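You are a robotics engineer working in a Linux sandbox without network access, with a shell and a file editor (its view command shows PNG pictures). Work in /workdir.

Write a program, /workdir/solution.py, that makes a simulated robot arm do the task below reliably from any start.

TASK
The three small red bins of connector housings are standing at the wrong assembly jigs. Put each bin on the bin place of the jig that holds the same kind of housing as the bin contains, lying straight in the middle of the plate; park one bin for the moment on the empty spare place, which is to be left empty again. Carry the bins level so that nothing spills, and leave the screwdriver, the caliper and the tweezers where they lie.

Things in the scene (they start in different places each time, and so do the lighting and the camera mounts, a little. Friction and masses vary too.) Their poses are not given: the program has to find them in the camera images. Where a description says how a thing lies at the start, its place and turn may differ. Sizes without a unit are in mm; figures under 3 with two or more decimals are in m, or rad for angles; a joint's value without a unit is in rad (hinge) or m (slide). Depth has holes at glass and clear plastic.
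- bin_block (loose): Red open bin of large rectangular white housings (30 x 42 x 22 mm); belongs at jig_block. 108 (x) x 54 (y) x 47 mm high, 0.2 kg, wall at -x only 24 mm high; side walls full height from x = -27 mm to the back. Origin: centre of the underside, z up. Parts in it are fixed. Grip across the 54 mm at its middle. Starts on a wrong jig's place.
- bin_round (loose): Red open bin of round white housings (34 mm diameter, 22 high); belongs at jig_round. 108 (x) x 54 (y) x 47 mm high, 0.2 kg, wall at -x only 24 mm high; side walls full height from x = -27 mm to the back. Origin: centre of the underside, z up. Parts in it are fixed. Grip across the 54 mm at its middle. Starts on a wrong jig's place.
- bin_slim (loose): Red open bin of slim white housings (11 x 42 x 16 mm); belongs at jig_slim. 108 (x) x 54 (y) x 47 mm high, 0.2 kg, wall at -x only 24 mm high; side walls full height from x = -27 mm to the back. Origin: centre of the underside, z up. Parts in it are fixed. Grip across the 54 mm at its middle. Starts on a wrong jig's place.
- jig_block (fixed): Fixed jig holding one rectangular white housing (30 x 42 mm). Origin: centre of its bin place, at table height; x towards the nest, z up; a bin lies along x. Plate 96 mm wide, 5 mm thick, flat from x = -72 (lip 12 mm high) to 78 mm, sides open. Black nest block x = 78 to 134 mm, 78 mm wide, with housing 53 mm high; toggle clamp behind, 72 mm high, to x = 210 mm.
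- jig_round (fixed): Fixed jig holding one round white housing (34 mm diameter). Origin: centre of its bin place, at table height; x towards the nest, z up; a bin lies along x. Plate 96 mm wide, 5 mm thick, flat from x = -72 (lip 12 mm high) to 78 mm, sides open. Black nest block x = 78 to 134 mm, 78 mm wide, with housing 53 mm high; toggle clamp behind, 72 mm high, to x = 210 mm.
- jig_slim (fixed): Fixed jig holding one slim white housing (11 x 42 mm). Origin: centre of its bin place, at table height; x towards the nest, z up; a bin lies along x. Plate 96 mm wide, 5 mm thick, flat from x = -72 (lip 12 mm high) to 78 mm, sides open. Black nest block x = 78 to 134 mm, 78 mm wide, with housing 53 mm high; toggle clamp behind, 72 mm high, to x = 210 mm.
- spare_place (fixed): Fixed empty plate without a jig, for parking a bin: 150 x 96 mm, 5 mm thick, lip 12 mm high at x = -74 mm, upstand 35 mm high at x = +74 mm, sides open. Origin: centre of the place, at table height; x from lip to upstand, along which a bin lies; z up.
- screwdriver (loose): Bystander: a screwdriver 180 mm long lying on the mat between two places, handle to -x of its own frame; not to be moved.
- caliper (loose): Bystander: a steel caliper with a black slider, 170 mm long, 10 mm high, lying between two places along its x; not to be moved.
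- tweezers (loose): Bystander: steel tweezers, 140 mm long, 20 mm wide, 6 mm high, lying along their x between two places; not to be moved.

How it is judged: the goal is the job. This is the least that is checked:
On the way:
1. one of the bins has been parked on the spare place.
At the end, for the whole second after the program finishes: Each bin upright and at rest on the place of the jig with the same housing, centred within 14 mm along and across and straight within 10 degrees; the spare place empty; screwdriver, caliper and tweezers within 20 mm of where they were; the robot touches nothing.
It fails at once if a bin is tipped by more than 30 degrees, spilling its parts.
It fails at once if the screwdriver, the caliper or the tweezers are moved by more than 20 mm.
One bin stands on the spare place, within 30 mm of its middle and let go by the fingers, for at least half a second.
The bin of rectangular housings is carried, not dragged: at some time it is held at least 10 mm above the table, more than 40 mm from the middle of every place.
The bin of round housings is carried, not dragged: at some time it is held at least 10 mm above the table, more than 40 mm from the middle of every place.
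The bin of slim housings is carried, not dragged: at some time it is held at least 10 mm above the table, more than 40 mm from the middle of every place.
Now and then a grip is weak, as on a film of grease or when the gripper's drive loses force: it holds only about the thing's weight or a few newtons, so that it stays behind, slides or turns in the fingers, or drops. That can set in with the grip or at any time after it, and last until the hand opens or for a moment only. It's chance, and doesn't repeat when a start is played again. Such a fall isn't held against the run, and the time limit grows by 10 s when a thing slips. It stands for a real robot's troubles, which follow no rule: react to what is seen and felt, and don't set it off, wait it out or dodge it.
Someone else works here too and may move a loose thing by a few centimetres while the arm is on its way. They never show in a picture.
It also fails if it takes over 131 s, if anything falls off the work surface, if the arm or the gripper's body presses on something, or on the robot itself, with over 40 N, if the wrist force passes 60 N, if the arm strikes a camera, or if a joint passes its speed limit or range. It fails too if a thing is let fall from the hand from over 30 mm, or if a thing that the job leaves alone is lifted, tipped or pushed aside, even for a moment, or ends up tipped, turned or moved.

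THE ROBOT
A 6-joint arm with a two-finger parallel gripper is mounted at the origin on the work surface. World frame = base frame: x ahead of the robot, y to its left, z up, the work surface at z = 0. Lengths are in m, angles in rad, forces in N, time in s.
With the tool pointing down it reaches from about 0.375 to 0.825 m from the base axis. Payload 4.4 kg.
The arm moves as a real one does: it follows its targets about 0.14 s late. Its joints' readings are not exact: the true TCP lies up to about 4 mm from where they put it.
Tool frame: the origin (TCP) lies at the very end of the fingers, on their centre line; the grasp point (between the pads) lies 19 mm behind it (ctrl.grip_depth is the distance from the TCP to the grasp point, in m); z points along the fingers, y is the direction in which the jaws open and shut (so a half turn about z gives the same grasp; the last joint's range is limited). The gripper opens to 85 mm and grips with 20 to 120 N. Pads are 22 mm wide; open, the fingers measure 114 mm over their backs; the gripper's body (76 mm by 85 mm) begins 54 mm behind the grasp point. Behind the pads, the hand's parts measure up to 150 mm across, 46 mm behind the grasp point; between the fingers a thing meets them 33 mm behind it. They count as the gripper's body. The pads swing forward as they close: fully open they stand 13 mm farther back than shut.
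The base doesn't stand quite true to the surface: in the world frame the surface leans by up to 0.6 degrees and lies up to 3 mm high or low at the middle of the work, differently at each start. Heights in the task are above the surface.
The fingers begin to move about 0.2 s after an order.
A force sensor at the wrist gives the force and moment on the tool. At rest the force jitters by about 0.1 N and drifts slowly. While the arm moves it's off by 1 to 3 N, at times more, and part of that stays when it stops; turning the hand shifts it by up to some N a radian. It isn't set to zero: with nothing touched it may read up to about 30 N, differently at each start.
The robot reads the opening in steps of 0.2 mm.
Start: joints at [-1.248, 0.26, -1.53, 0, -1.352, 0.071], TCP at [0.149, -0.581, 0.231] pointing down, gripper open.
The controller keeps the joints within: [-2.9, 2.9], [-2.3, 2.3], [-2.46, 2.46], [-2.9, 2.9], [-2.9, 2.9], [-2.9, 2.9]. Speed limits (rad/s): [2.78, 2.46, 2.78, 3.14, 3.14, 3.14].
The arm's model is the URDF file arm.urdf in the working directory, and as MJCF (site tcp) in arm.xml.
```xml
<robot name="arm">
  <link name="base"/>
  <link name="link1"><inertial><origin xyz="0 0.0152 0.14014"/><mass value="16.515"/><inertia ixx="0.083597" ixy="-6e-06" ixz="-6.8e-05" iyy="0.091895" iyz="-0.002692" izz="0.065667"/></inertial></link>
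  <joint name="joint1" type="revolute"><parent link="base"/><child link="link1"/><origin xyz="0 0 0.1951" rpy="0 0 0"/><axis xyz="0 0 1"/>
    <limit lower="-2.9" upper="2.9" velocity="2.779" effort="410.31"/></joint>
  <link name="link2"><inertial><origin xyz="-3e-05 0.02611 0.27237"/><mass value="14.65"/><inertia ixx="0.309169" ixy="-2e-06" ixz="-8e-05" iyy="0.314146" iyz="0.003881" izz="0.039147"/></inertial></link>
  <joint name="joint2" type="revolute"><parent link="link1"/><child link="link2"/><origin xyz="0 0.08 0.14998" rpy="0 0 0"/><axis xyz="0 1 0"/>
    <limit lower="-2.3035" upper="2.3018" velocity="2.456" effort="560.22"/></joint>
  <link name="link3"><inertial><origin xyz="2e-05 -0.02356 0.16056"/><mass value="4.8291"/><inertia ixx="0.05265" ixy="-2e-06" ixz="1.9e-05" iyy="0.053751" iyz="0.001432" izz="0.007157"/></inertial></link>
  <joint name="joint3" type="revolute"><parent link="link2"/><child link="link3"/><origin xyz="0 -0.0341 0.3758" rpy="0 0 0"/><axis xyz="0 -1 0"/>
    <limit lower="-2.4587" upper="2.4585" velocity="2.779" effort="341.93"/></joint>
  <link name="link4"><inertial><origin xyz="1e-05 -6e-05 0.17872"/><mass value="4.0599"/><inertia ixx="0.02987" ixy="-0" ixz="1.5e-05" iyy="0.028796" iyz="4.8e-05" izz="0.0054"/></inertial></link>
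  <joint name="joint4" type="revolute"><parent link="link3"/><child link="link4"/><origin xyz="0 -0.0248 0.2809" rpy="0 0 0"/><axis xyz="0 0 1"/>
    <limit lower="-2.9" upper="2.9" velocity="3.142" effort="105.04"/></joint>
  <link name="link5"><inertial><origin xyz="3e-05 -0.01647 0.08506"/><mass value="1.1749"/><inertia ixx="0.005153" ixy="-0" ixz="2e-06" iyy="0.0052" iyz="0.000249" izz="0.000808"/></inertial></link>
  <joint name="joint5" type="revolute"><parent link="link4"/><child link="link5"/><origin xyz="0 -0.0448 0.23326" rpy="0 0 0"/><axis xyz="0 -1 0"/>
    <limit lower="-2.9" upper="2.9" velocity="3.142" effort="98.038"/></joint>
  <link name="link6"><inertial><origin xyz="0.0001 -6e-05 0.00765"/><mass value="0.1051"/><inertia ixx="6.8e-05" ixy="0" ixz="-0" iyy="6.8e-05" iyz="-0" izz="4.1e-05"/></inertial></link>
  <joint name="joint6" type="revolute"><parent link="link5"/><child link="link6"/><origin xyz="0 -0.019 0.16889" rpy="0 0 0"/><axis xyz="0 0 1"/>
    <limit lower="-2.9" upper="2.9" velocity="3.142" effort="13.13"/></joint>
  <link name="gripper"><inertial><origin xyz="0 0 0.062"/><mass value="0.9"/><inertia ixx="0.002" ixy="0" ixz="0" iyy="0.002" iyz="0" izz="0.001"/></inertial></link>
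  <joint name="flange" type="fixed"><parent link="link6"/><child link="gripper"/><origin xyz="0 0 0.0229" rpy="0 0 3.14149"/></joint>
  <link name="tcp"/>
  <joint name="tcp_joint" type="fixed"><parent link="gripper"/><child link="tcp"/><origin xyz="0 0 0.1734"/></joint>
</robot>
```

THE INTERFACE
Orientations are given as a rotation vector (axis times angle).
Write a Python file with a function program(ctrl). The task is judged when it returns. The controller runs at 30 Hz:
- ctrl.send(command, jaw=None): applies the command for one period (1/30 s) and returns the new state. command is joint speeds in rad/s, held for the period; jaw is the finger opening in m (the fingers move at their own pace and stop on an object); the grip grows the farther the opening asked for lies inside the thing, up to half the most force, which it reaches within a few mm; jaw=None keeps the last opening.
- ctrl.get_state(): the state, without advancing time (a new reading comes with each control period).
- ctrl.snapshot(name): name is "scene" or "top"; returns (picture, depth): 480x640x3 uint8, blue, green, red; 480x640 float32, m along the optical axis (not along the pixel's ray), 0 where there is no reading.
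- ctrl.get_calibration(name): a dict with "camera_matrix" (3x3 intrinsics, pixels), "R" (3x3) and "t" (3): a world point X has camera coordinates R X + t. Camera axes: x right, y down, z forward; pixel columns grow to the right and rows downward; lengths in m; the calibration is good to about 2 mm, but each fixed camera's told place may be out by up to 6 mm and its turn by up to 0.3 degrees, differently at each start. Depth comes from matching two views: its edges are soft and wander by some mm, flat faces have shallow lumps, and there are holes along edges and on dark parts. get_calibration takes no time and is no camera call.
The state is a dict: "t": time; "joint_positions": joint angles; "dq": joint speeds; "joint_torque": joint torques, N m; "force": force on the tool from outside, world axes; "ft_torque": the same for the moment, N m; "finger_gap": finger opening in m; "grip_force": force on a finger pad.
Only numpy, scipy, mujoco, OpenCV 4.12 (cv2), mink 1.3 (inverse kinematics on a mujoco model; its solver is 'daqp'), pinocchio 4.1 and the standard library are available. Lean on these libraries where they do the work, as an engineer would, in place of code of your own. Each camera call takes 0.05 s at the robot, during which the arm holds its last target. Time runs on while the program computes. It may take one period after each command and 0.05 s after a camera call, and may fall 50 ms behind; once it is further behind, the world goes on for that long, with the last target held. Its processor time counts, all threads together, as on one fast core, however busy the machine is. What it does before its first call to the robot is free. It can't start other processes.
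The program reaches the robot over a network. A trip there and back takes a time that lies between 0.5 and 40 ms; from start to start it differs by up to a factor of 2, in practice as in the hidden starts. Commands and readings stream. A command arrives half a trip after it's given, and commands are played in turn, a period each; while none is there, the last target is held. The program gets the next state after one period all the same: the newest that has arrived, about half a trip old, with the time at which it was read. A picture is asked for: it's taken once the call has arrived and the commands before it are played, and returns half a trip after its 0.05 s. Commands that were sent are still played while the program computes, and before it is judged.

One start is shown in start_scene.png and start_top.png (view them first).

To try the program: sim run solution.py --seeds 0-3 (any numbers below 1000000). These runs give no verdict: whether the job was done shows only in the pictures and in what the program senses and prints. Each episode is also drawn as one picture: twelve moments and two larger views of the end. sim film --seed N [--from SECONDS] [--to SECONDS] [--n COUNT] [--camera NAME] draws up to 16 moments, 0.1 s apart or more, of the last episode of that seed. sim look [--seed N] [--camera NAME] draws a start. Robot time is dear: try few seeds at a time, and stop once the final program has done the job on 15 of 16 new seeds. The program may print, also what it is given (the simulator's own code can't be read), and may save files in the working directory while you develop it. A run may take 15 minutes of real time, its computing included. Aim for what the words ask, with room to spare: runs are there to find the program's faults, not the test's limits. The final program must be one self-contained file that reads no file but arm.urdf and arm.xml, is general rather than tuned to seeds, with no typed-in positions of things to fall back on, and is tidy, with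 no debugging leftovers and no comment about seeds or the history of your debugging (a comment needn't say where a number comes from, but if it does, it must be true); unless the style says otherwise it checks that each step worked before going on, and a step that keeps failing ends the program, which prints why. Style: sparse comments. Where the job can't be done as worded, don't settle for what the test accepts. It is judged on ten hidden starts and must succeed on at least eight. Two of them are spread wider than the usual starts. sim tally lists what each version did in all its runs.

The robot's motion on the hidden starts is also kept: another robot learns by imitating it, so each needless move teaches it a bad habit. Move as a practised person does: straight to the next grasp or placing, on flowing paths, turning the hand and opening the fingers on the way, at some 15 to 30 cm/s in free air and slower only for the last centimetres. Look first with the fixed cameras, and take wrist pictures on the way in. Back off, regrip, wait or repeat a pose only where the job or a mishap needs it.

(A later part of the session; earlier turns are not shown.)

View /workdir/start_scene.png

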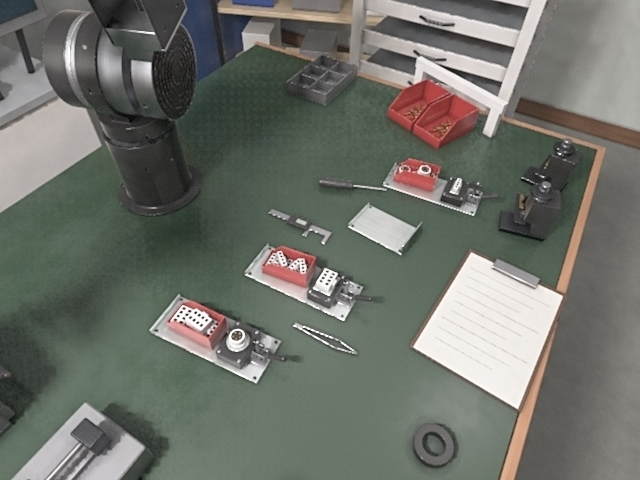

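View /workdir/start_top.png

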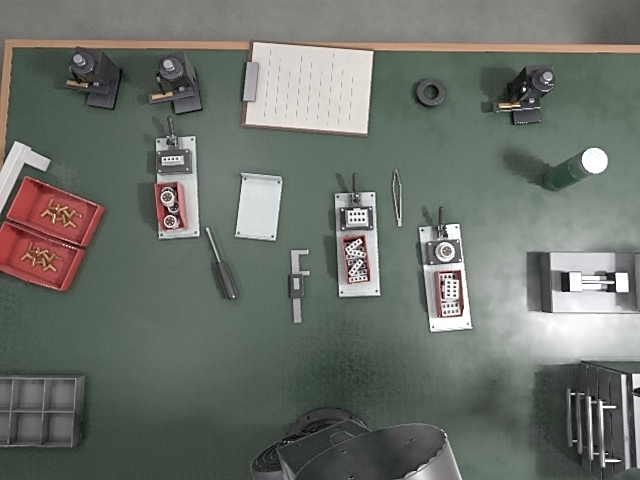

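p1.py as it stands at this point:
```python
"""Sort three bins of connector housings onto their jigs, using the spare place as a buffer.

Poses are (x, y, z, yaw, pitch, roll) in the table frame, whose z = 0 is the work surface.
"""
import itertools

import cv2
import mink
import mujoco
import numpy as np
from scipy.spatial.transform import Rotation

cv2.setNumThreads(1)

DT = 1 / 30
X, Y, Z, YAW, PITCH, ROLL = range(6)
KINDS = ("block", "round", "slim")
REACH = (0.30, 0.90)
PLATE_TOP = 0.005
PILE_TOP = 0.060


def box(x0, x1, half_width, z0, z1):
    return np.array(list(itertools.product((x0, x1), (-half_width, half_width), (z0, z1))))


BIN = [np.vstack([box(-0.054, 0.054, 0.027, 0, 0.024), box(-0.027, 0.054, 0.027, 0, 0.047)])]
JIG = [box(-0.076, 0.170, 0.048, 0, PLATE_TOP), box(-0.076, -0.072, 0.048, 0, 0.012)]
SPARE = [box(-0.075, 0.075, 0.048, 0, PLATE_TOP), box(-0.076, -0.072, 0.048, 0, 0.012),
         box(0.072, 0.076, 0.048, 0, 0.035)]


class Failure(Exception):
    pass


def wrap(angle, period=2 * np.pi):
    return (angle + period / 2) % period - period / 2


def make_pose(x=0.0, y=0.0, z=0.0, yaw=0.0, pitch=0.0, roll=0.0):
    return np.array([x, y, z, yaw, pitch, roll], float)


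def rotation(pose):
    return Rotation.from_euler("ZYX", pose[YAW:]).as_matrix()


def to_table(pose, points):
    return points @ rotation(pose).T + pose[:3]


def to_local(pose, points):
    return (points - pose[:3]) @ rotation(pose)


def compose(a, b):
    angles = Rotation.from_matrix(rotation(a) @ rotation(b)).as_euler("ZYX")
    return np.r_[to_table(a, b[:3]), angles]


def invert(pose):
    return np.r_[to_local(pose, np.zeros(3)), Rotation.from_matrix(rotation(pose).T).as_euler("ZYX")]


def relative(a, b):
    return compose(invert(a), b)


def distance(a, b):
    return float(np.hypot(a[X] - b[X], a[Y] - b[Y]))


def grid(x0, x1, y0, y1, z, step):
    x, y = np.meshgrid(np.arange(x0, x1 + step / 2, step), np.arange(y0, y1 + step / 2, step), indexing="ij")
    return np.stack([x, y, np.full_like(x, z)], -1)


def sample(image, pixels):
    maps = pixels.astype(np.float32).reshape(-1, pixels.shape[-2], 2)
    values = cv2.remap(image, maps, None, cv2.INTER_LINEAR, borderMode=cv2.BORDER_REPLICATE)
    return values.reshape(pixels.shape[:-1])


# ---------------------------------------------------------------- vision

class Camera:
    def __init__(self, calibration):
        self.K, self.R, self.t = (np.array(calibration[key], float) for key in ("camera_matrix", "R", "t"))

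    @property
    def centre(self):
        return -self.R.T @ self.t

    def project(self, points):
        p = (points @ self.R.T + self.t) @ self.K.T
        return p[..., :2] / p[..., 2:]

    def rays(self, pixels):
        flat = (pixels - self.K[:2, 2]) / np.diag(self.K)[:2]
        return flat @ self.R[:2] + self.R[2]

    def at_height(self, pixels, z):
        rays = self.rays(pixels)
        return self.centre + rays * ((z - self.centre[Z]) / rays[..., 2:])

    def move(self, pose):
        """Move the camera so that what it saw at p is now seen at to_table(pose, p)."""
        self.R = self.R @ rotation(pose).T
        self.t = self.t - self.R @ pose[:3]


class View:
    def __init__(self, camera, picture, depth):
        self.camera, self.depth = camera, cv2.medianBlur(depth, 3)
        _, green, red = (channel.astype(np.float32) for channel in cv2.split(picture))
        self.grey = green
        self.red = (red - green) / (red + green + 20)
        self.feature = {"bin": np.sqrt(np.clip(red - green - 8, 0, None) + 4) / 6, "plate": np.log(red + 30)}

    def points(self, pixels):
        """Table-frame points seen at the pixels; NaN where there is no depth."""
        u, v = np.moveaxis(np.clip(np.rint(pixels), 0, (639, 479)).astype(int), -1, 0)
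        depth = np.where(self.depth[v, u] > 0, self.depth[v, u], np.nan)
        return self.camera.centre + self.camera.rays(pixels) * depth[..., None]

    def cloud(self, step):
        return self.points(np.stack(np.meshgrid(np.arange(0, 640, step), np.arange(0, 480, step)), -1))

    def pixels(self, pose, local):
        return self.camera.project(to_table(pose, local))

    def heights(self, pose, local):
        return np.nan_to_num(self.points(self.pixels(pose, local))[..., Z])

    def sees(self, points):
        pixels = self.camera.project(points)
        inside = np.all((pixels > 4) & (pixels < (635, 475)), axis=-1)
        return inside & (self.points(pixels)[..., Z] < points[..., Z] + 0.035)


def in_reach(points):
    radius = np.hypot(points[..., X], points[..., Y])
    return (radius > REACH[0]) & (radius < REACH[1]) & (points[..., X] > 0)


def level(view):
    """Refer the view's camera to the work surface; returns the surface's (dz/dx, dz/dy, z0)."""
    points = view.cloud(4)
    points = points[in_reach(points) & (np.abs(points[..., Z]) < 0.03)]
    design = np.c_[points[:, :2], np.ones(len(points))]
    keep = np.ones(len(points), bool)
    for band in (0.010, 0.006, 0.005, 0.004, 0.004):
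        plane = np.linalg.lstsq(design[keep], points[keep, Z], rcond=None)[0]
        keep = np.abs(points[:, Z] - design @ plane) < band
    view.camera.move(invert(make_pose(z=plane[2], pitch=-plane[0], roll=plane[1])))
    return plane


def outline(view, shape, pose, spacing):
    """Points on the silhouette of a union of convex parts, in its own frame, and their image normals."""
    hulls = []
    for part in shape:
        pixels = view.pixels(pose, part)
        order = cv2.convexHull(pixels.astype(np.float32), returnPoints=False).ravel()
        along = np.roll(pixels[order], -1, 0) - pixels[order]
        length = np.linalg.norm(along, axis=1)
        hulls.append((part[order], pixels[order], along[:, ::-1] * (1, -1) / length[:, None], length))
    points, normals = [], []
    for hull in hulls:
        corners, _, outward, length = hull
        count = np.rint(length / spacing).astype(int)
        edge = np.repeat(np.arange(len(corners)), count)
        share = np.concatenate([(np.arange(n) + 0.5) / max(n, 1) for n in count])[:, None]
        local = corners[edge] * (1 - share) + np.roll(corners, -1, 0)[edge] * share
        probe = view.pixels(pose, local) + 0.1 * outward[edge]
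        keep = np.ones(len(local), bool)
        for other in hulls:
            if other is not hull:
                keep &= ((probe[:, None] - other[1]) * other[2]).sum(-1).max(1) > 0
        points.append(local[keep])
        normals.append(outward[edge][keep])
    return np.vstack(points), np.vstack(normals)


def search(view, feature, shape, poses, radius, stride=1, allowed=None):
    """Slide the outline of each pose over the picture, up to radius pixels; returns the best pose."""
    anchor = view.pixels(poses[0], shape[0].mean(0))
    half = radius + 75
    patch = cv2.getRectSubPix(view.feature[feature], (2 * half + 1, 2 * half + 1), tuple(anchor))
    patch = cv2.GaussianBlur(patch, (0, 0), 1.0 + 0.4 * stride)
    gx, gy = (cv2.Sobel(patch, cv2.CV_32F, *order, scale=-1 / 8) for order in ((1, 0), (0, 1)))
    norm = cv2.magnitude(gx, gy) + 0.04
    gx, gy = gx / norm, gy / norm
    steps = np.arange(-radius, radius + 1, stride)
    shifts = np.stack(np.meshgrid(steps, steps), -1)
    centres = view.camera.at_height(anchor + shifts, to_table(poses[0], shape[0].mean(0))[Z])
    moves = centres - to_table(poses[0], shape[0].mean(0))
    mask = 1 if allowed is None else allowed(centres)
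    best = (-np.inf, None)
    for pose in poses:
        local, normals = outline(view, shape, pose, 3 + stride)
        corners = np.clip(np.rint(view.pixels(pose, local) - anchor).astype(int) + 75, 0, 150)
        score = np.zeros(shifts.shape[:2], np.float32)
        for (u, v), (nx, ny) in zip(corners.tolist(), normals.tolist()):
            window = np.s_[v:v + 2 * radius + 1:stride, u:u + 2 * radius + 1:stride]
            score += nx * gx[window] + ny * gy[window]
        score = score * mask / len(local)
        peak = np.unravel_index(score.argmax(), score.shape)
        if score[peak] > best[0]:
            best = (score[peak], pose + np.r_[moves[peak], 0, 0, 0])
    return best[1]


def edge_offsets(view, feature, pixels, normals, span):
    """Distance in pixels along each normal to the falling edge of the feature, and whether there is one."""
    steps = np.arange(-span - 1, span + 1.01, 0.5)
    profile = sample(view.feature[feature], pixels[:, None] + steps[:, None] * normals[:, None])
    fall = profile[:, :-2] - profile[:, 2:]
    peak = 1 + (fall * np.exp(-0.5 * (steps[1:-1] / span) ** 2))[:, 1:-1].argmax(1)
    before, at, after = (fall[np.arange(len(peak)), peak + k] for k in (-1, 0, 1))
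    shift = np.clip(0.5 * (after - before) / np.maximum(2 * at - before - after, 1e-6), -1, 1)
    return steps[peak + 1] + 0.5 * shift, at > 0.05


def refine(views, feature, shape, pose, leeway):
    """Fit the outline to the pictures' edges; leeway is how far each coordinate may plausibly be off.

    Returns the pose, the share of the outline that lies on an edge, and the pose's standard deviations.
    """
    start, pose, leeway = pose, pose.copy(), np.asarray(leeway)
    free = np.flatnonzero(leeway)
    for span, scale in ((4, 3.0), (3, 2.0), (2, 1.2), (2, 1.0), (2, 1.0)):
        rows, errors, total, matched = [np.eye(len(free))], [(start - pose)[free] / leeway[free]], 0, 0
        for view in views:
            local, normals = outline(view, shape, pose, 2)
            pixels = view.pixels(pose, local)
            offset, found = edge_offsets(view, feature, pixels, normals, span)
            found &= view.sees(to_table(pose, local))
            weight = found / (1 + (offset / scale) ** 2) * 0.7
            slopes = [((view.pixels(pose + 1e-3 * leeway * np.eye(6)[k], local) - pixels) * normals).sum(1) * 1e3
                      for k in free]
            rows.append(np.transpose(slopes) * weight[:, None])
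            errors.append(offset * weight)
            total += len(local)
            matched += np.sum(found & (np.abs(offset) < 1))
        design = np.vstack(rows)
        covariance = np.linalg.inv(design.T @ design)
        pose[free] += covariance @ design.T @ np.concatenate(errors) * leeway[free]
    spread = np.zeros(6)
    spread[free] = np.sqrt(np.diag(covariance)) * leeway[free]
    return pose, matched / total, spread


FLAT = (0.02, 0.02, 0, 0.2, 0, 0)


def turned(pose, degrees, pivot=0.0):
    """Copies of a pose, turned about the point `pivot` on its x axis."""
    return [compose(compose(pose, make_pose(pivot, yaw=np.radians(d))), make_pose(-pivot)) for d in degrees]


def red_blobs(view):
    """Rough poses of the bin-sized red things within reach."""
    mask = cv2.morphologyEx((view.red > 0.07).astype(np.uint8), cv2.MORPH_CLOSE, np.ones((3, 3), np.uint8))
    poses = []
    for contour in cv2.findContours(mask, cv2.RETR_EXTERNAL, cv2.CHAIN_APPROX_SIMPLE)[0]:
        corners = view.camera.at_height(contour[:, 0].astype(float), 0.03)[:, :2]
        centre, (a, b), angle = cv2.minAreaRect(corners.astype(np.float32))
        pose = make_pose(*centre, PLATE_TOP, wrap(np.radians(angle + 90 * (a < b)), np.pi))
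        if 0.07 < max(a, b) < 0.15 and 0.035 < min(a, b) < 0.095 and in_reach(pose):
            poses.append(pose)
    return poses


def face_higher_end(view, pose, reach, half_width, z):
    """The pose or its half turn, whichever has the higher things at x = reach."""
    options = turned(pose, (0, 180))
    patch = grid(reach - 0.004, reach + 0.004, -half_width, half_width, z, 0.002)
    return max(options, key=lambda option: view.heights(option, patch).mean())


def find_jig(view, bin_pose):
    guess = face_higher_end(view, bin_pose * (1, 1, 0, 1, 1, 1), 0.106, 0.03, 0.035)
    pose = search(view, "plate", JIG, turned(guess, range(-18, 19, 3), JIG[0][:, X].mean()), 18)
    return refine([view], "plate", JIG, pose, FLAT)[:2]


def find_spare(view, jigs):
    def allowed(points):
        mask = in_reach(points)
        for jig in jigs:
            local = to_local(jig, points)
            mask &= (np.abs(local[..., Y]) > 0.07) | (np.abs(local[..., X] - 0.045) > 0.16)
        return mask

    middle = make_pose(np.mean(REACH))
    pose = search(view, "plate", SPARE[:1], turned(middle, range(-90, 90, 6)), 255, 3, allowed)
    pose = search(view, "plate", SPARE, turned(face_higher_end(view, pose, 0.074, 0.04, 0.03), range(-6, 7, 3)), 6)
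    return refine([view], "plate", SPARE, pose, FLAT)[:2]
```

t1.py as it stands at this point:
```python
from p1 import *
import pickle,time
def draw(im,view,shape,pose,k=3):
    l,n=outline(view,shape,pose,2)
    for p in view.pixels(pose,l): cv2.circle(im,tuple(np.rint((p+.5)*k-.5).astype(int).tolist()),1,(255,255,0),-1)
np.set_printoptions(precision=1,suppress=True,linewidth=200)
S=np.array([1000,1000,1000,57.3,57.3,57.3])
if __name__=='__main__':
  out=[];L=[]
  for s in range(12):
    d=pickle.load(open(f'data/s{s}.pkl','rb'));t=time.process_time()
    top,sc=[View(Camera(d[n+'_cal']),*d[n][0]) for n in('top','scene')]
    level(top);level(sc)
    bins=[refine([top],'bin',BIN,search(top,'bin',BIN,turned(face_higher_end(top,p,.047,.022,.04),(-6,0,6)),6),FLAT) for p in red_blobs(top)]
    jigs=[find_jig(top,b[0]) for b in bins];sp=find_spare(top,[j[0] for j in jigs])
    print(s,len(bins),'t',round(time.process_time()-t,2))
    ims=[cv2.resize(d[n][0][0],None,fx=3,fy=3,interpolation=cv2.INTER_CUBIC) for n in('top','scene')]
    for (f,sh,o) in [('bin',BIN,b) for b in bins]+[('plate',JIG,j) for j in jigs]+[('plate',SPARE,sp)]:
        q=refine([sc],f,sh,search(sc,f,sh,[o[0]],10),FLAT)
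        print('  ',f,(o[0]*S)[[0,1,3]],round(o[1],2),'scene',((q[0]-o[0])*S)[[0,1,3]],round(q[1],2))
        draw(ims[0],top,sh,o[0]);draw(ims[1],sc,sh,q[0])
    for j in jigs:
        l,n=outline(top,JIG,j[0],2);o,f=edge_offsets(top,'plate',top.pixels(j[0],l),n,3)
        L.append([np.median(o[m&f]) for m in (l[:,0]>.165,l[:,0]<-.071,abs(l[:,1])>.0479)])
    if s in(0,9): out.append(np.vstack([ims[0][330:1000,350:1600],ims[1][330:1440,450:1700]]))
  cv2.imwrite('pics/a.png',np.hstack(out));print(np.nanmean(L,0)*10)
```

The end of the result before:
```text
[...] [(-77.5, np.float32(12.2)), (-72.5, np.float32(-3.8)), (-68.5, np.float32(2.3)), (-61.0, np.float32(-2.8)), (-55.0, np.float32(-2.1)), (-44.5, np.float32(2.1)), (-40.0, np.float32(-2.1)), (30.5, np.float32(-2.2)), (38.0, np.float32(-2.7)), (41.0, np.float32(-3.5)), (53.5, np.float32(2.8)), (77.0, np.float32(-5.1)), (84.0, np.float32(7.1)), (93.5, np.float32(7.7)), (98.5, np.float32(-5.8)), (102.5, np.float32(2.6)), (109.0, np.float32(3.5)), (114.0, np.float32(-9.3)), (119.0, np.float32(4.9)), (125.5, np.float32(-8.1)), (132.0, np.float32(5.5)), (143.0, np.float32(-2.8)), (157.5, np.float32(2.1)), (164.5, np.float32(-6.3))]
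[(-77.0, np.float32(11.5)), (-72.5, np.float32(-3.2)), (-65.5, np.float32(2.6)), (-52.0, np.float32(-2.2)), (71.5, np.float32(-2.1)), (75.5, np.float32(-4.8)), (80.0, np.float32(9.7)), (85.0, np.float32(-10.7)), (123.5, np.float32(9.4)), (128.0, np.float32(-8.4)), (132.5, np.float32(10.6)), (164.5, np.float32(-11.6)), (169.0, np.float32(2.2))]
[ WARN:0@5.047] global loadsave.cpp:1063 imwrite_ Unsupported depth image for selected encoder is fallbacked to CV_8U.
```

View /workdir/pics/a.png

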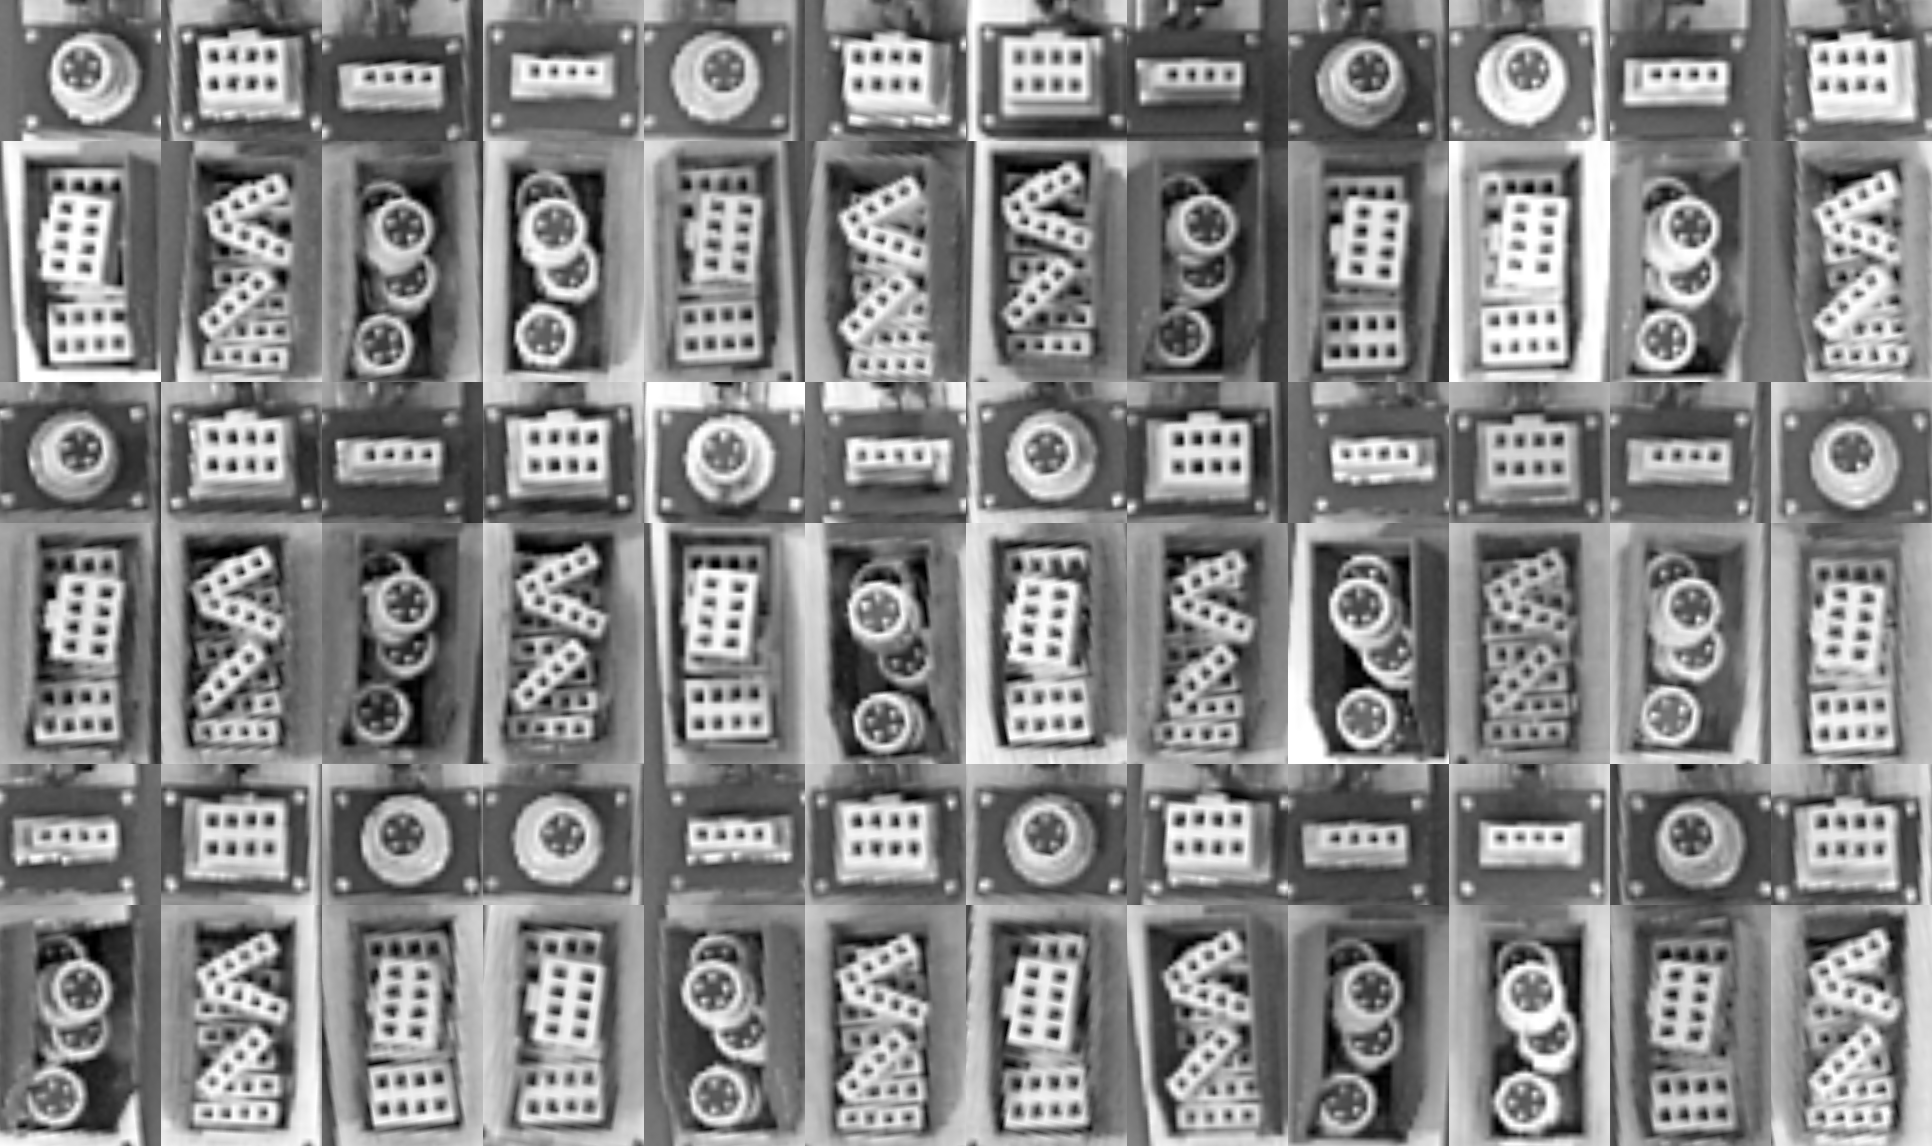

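```bash
cd /workdir; python3 - <<'E'
s=open('p1.py').read()
s=s.replace('JIG = [box(-0.076, 0.170, 0.048, 0, PLATE_TOP), box(-0.076, -0.072,','JIG = [box(-0.075, 0.171, 0.048, 0, PLATE_TOP), box(-0.075, -0.072,')
s=s.replace('np.sqrt(np.clip(red - green - 8, 0, None) + 4) / 6','np.maximum(red - green, 0) / 60')
s=s[:s.index('def face_higher_end')]
s+='''def find_jig(view, bin_pose):
    nest = grid(0.095, 0.117, -0.03, 0.03, 0.035, 0.003)
    guess = max(turned(bin_pose * (1, 1, 0, 1, 1, 1), (0, 180)), key=lambda pose: view.heights(pose, nest).mean())
    pose = search(view, "plate", JIG, turned(guess, range(-18, 19, 3), JIG[0][:, X].mean()), 18)
    return refine([view], "plate", JIG, pose, FLAT)


def find_spare(top, scene, jigs):
    def allowed(points):
        mask = in_reach(points)
        for jig in jigs:
            local = to_local(jig, points)
            mask &= (np.abs(local[..., Y]) > 0.07) | (np.abs(local[..., X] - 0.045) > 0.16)
        return mask

    pose = search(top, "plate", SPARE[:1], turned(make_pose(np.mean(REACH)), range(-90, 90, 6)), 255, 3, allowed)
    pose = search(top, "plate", SPARE[:1], turned(pose, range(-6, 7, 3)), 6)
    fits = [refine([top, scene], "plate", SPARE, option, FLAT) for option in turned(pose, (0, 180))]
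    return max(fits, key=lambda fit: fit.support)


def register(top, scene, jigs):
    """Bring the scene camera into line with the top one; returns the move that took."""
    corners = JIG[0] * (1, 1, 0)
    pairs = []
    for jig in jigs:
        fit = refine([scene], "plate", JIG, search(scene, "plate", JIG, [jig], 12), FLAT)
        if fit.support > 0.4 and fit.spread[:2].max() < 0.002:
            pairs.append((to_table(fit.pose, corners), to_table(jig, corners)))
    if not pairs:
        raise Failure("the scene camera shows none of the jigs")
    seen, known = (np.vstack(side) for side in zip(*pairs))
    turn = Rotation.align_vectors(known - known.mean(0), seen - seen.mean(0))[0]
    move = make_pose(*(known.mean(0) - turn.apply(seen.mean(0))), turn.as_rotvec()[Z])
    scene.camera.move(move)
    return move


def nest_traits(view, jig):
    """How round and how slim the housing in the nest looks."""
    patch = sample(view.grey, view.pixels(jig, grid(0.084, 0.128, -0.026, 0.026, 0.048, 0.001)))
    gradient = cv2.Sobel(patch, cv2.CV_32F, 1, 0) + 1j * cv2.Sobel(patch, cv2.CV_32F, 0, 1)
    squareness = np.average(np.cos(4 * np.angle(gradient)), weights=np.abs(gradient) ** 2)
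    white = patch > np.mean(np.percentile(patch, (5, 95)))
    return -squareness, -np.mean(white[:, 14:-14].mean(1) > 0.2)


def pile_traits(view, pose):
    """Round housings leave much of the red floor bare, and slim ones make the lowest pile."""
    bare = np.mean(sample(view.red, view.pixels(pose, grid(-0.045, 0.045, -0.019, 0.019, 0.03, 0.002))) > 0.1)
    return bare, -np.percentile(view.heights(pose, grid(-0.025, 0.035, -0.016, 0.016, 0.045, 0.002)), 80)


def name_kinds(traits, orders):
    """The order of kinds that best suits three (roundness, slimness) pairs."""
    roundness, slimness = ((traits - np.mean(traits, 0)) / np.std(traits, 0)).T
    return max(orders, key=lambda order: roundness[order.index("round")] + slimness[order.index("slim")])


def slab(x0, x1, half_width, z):
    return grid(x0, x1, -half_width, half_width, z, 0.006).reshape(-1, 3)


def clutter_points(view, places):
    """Tops of what stands on the table, without the arm and the places."""
    cloud = view.cloud(2)
    near_arm = cv2.dilate((cloud[..., Z] > 0.32).astype(np.uint8), np.ones((9, 9), np.uint8)) > 0
    points = cloud[~near_arm & (cloud[..., Z] > 0.015) & (np.hypot(cloud[..., X], cloud[..., Y]) > 0.25)]
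    for place in places:
        local = to_local(place, points)
        points = points[(np.abs(local[:, X]) > 0.085) | (np.abs(local[:, Y]) > 0.055)]
    points = points[np.argsort(-points[:, Z])]
    cells = np.rint(points[:, :2] / 0.008) @ (1000, 1)
    return points[np.unique(cells, return_index=True)[1]]


class Cell:
    """What the cameras know of the places, the bins and the clutter."""

    def __init__(self, ctrl):
        self.ctrl = ctrl
        self.cameras = {name: Camera(ctrl.get_calibration(name)) for name in ("top", "scene")}
        top, scene = self.look("top"), self.look("scene")
        plane = (level(top) + level(scene)) / 2

        fits = [refine([top], "bin", BIN, search(top, "bin", BIN, turned(pose, (-6, 0, 6)), 6), FLAT)
                for pose in red_blobs(top)]
        found = [(fit.pose, find_jig(top, fit.pose)) for fit in fits if fit.support > 0.3]
        found = [(pose, jig.pose) for pose, jig in found if jig.support > 0.5]
        if len(found) != 3:
            raise Failure(f"found {len(found)} bins on jigs instead of 3")
        bins, jigs = zip(*found)
        disagreement = register(top, scene, jigs)
        spare = find_spare(top, scene, jigs)
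        if spare.support < 0.5:
            raise Failure("cannot find the spare place")
        bins = [max((refine([top, scene], "bin", BIN, option, FLAT) for option in turned(pose, (0, 180))),
                    key=lambda fit: fit.support).pose for pose in bins]

        orders = list(itertools.permutations(KINDS))
        jig_kinds = name_kinds([nest_traits(top, jig) for jig in jigs], orders)
        all_wrong = [order for order in orders if all(a != b for a, b in zip(order, jig_kinds))]
        bin_kinds = name_kinds([pile_traits(top, pose) for pose in bins], all_wrong)
        self.places = dict(zip(jig_kinds, jigs), spare=spare.pose)
        self.bins = dict(zip(bin_kinds, bins))

        # The cameras' errors are independent, so the table lies midway between their two accounts.
        middle = np.mean(REACH)
        plane[2] = np.clip((plane[2] + plane[0] * middle) / 3, -0.003, 0.003) - plane[0] * middle
        self.table = compose(make_pose(z=plane[2], pitch=-plane[0], roll=plane[1]), invert(disagreement / 2))

        jig_tops = np.vstack([slab(0.078, 0.134, 0.039, 0.053), slab(0.134, 0.212, 0.018, 0.072)])
        spare_tops = np.vstack([slab(x, x, 0.048, 0.035) for x in (-0.074, 0.074)])
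        self.fixtures = np.vstack([clutter_points(top, self.places.values()), to_table(spare.pose, spare_tops),
                                   *(to_table(jig, jig_tops) for jig in jigs)])

    def look(self, name):
        return View(self.cameras[name], *self.ctrl.snapshot(name))

    def obstacles(self, without=None):
        pile = slab(-0.054, 0.054, 0.027, PILE_TOP)
        return np.vstack([self.fixtures, *(to_table(pose, pile) for kind, pose in self.bins.items() if kind != without)])
'''
s=s.replace("import itertools\n","import itertools\nfrom collections import deque, namedtuple\n")
s=s.replace("class Failure(",'Fit = namedtuple("Fit", "pose support spread")\n\n\nclass Failure(')
s=s.replace("return pose, matched / total, spread","return Fit(pose, matched / total, spread)")
open('p2.py','w').write(s)
E
cat > t3.py <<'E'
from p2 import *
import p2,pickle,time,glob
np.set_printoptions(precision=2,suppress=True,linewidth=200)
S=np.array([1000,1000,1000,57.3,57.3,57.3])
class C:
    def __init__(s,d): s.d=d
    def get_calibration(s,n): return s.d[n+'_cal']
    def snapshot(s,n): return s.d[n][0]
o=p2.name_kinds
def nk(t,orders):
    r=o(t,list(itertools.permutations(KINDS)));print('  ',[np.array(t[r.index(k)])*100 for k in KINDS],r==o(t,orders));return r
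p2.name_kinds=nk
for s in range(12):
    t=time.process_time();c=Cell(C(pickle.load(open(f'data/s{s}.pkl','rb'))))
    f=c.fixtures
    print(s,round(time.process_time()-t,2),c.table*S,[round(p[3]*57.3) for p in [*c.bins.values(),c.places['spare']]],len(f),f[(f[:,0]<.26)&(f[:,1]<-.4),2].max().round(3),f[(f[:,0]<.7)&(abs(f[:,1])<.45),2].max().round(3),[min(c.places,key=lambda p:distance(c.places[p],c.bins[k])) for k in KINDS])
E
python3 t3.py
```

```text
   [array([-39.29, -95.56]), array([  1.1 , -86.67]), array([-55.68, -48.89])] True
   [array([15.43, -5.18]), array([36.2 , -4.37]), array([14.57, -3.69])] True
0 0.42 [-3.42 -0.23  3.56 -0.05  0.09  0.52] [0, -6, -10, -6] 2776 0.195 0.072 ['round', 'slim', 'block']
   [array([-38.02, -95.56]), array([ -9.21, -82.22]), array([-50.57, -40.  ])] True
   [array([ 6.52, -5.43]), array([29.46, -4.81]), array([13.91, -3.76])] True
1 0.36 [ 2.03 -2.61  3.3  -0.    0.47  0.22] [4, -5, 13, 0] 2892 0.206 0.072 ['round', 'slim', 'block']
   [array([-48.6 , -86.67]), array([-11.89, -73.33]), array([-51.94, -33.33])] True
   [array([ 7.39, -5.09]), array([40.76, -4.57]), array([ 8.48, -3.46])] True
2 0.4 [-0.51  2.83 -6.26  0.01 -0.64  0.03] [4, 1, -1, 8] 2889 0.19 0.072 ['round', 'slim', 'block']
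   [array([-42.48, -95.56]), array([ -2.62, -77.78]), array([-52.42, -48.89])] True
   [array([ 2.93, -5.17]), array([33.59, -4.25]), array([16.52, -3.61])] True
3 0.34 [ 0.12 -1.12  4.97  0.18  0.34 -0.04] [0, -1, -11, -2] 2804 0.198 0.072 ['round', 'slim', 'block']
   [array([-34.18, -84.44]), array([ -5.63, -84.44]), array([-48.94, -42.22])] True
   [array([10.98, -4.92]), array([48.8 , -4.53]), array([10.98, -3.72])] True
4 0.37 [-4.45  3.03 -3.02 -0.01 -0.23  0.59] [-7, -12, -1, 2] 2850 0.269 0.072 ['round', 'slim', 'block']
   [array([-39.25, -82.22]), array([ -1.08, -77.78]), array([-55.97, -35.56])] True
   [array([ 5.87, -5.32]), array([32.61, -4.24]), array([ 8.15, -3.47])] True
5 0.39 [-0.54  4.69 -3.12 -0.12 -0.32  0.51] [-4, 2, -3, 1] 2814 0.184 0.072 ['round', 'slim', 'block']
   [array([-39.3 , -95.56]), array([  3.9 , -86.67]), array([-46.21, -48.89])] True
   [array([ 7.5, -5.3]), array([33.91, -4.58]), array([15.65, -3.77])] True
6 0.41 [ 0.19 -2.77 -0.04  0.18  0.01  0.49] [-11, -10, 0, 6] 2825 0.21 0.072 ['round', 'slim', 'block']
   [array([-42.96, -84.44]), array([-10.94, -68.89]), array([-50.07, -44.44])] True
   [array([ 0.65, -5.05]), array([28.59, -4.31]), array([ 2.61, -3.42])] True
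7 0.37 [2.66 0.33 5.58 0.   0.25 0.03] [-3, 7, -7, 5] 2802 0.249 0.072 ['round', 'slim', 'block']
   [array([-38.88, -93.33]), array([-12.28, -82.22]), array([-38.34, -44.44])] True
   [array([ 3.15, -5.09]), array([37.72, -4.45]), array([ 9.57, -3.62])] True
8 0.25 [ 3.91 -0.67  1.99  0.02  0.1  -0.1 ] [-8, 4, -6, -1] 2821 0.272 0.072 ['round', 'slim', 'block']
   [array([-36.31, -93.33]), array([ -0.99, -84.44]), array([-41.9 , -48.89])] True
   [array([ 6.63, -5.04]), array([30.22, -4.56]), array([ 4.24, -3.6 ])] True
9 0.39 [ 1.69  2.82  3.96 -0.02  0.27  0.39] [10, -4, -3, 7] 2913 0.303 0.072 ['round', 'slim', 'block']
   [array([-40.15, -97.78]), array([  0.52, -82.22]), array([-49.96, -46.67])] True
   [array([10.11, -5.16]), array([43.04, -4.51]), array([18.15, -3.62])] True
10 0.48 [-5.43  1.    2.24  0.05  0.27 -0.03] [11, 0, -3, 5] 2899 0.216 0.072 ['round', 'slim', 'block']
   [array([-39.05, -93.33]), array([ -5.6 , -77.78]), array([-55.31, -44.44])] True
   [array([ 8.7 , -5.15]), array([31.63, -4.51]), array([ 8.59, -3.52])] True
11 0.32 [ 0.74 -0.72 -1.6   0.05 -0.1  -0.2 ] [1, -9, -12, 5] 2832 0.189 0.072 ['round', 'slim', 'block']
```

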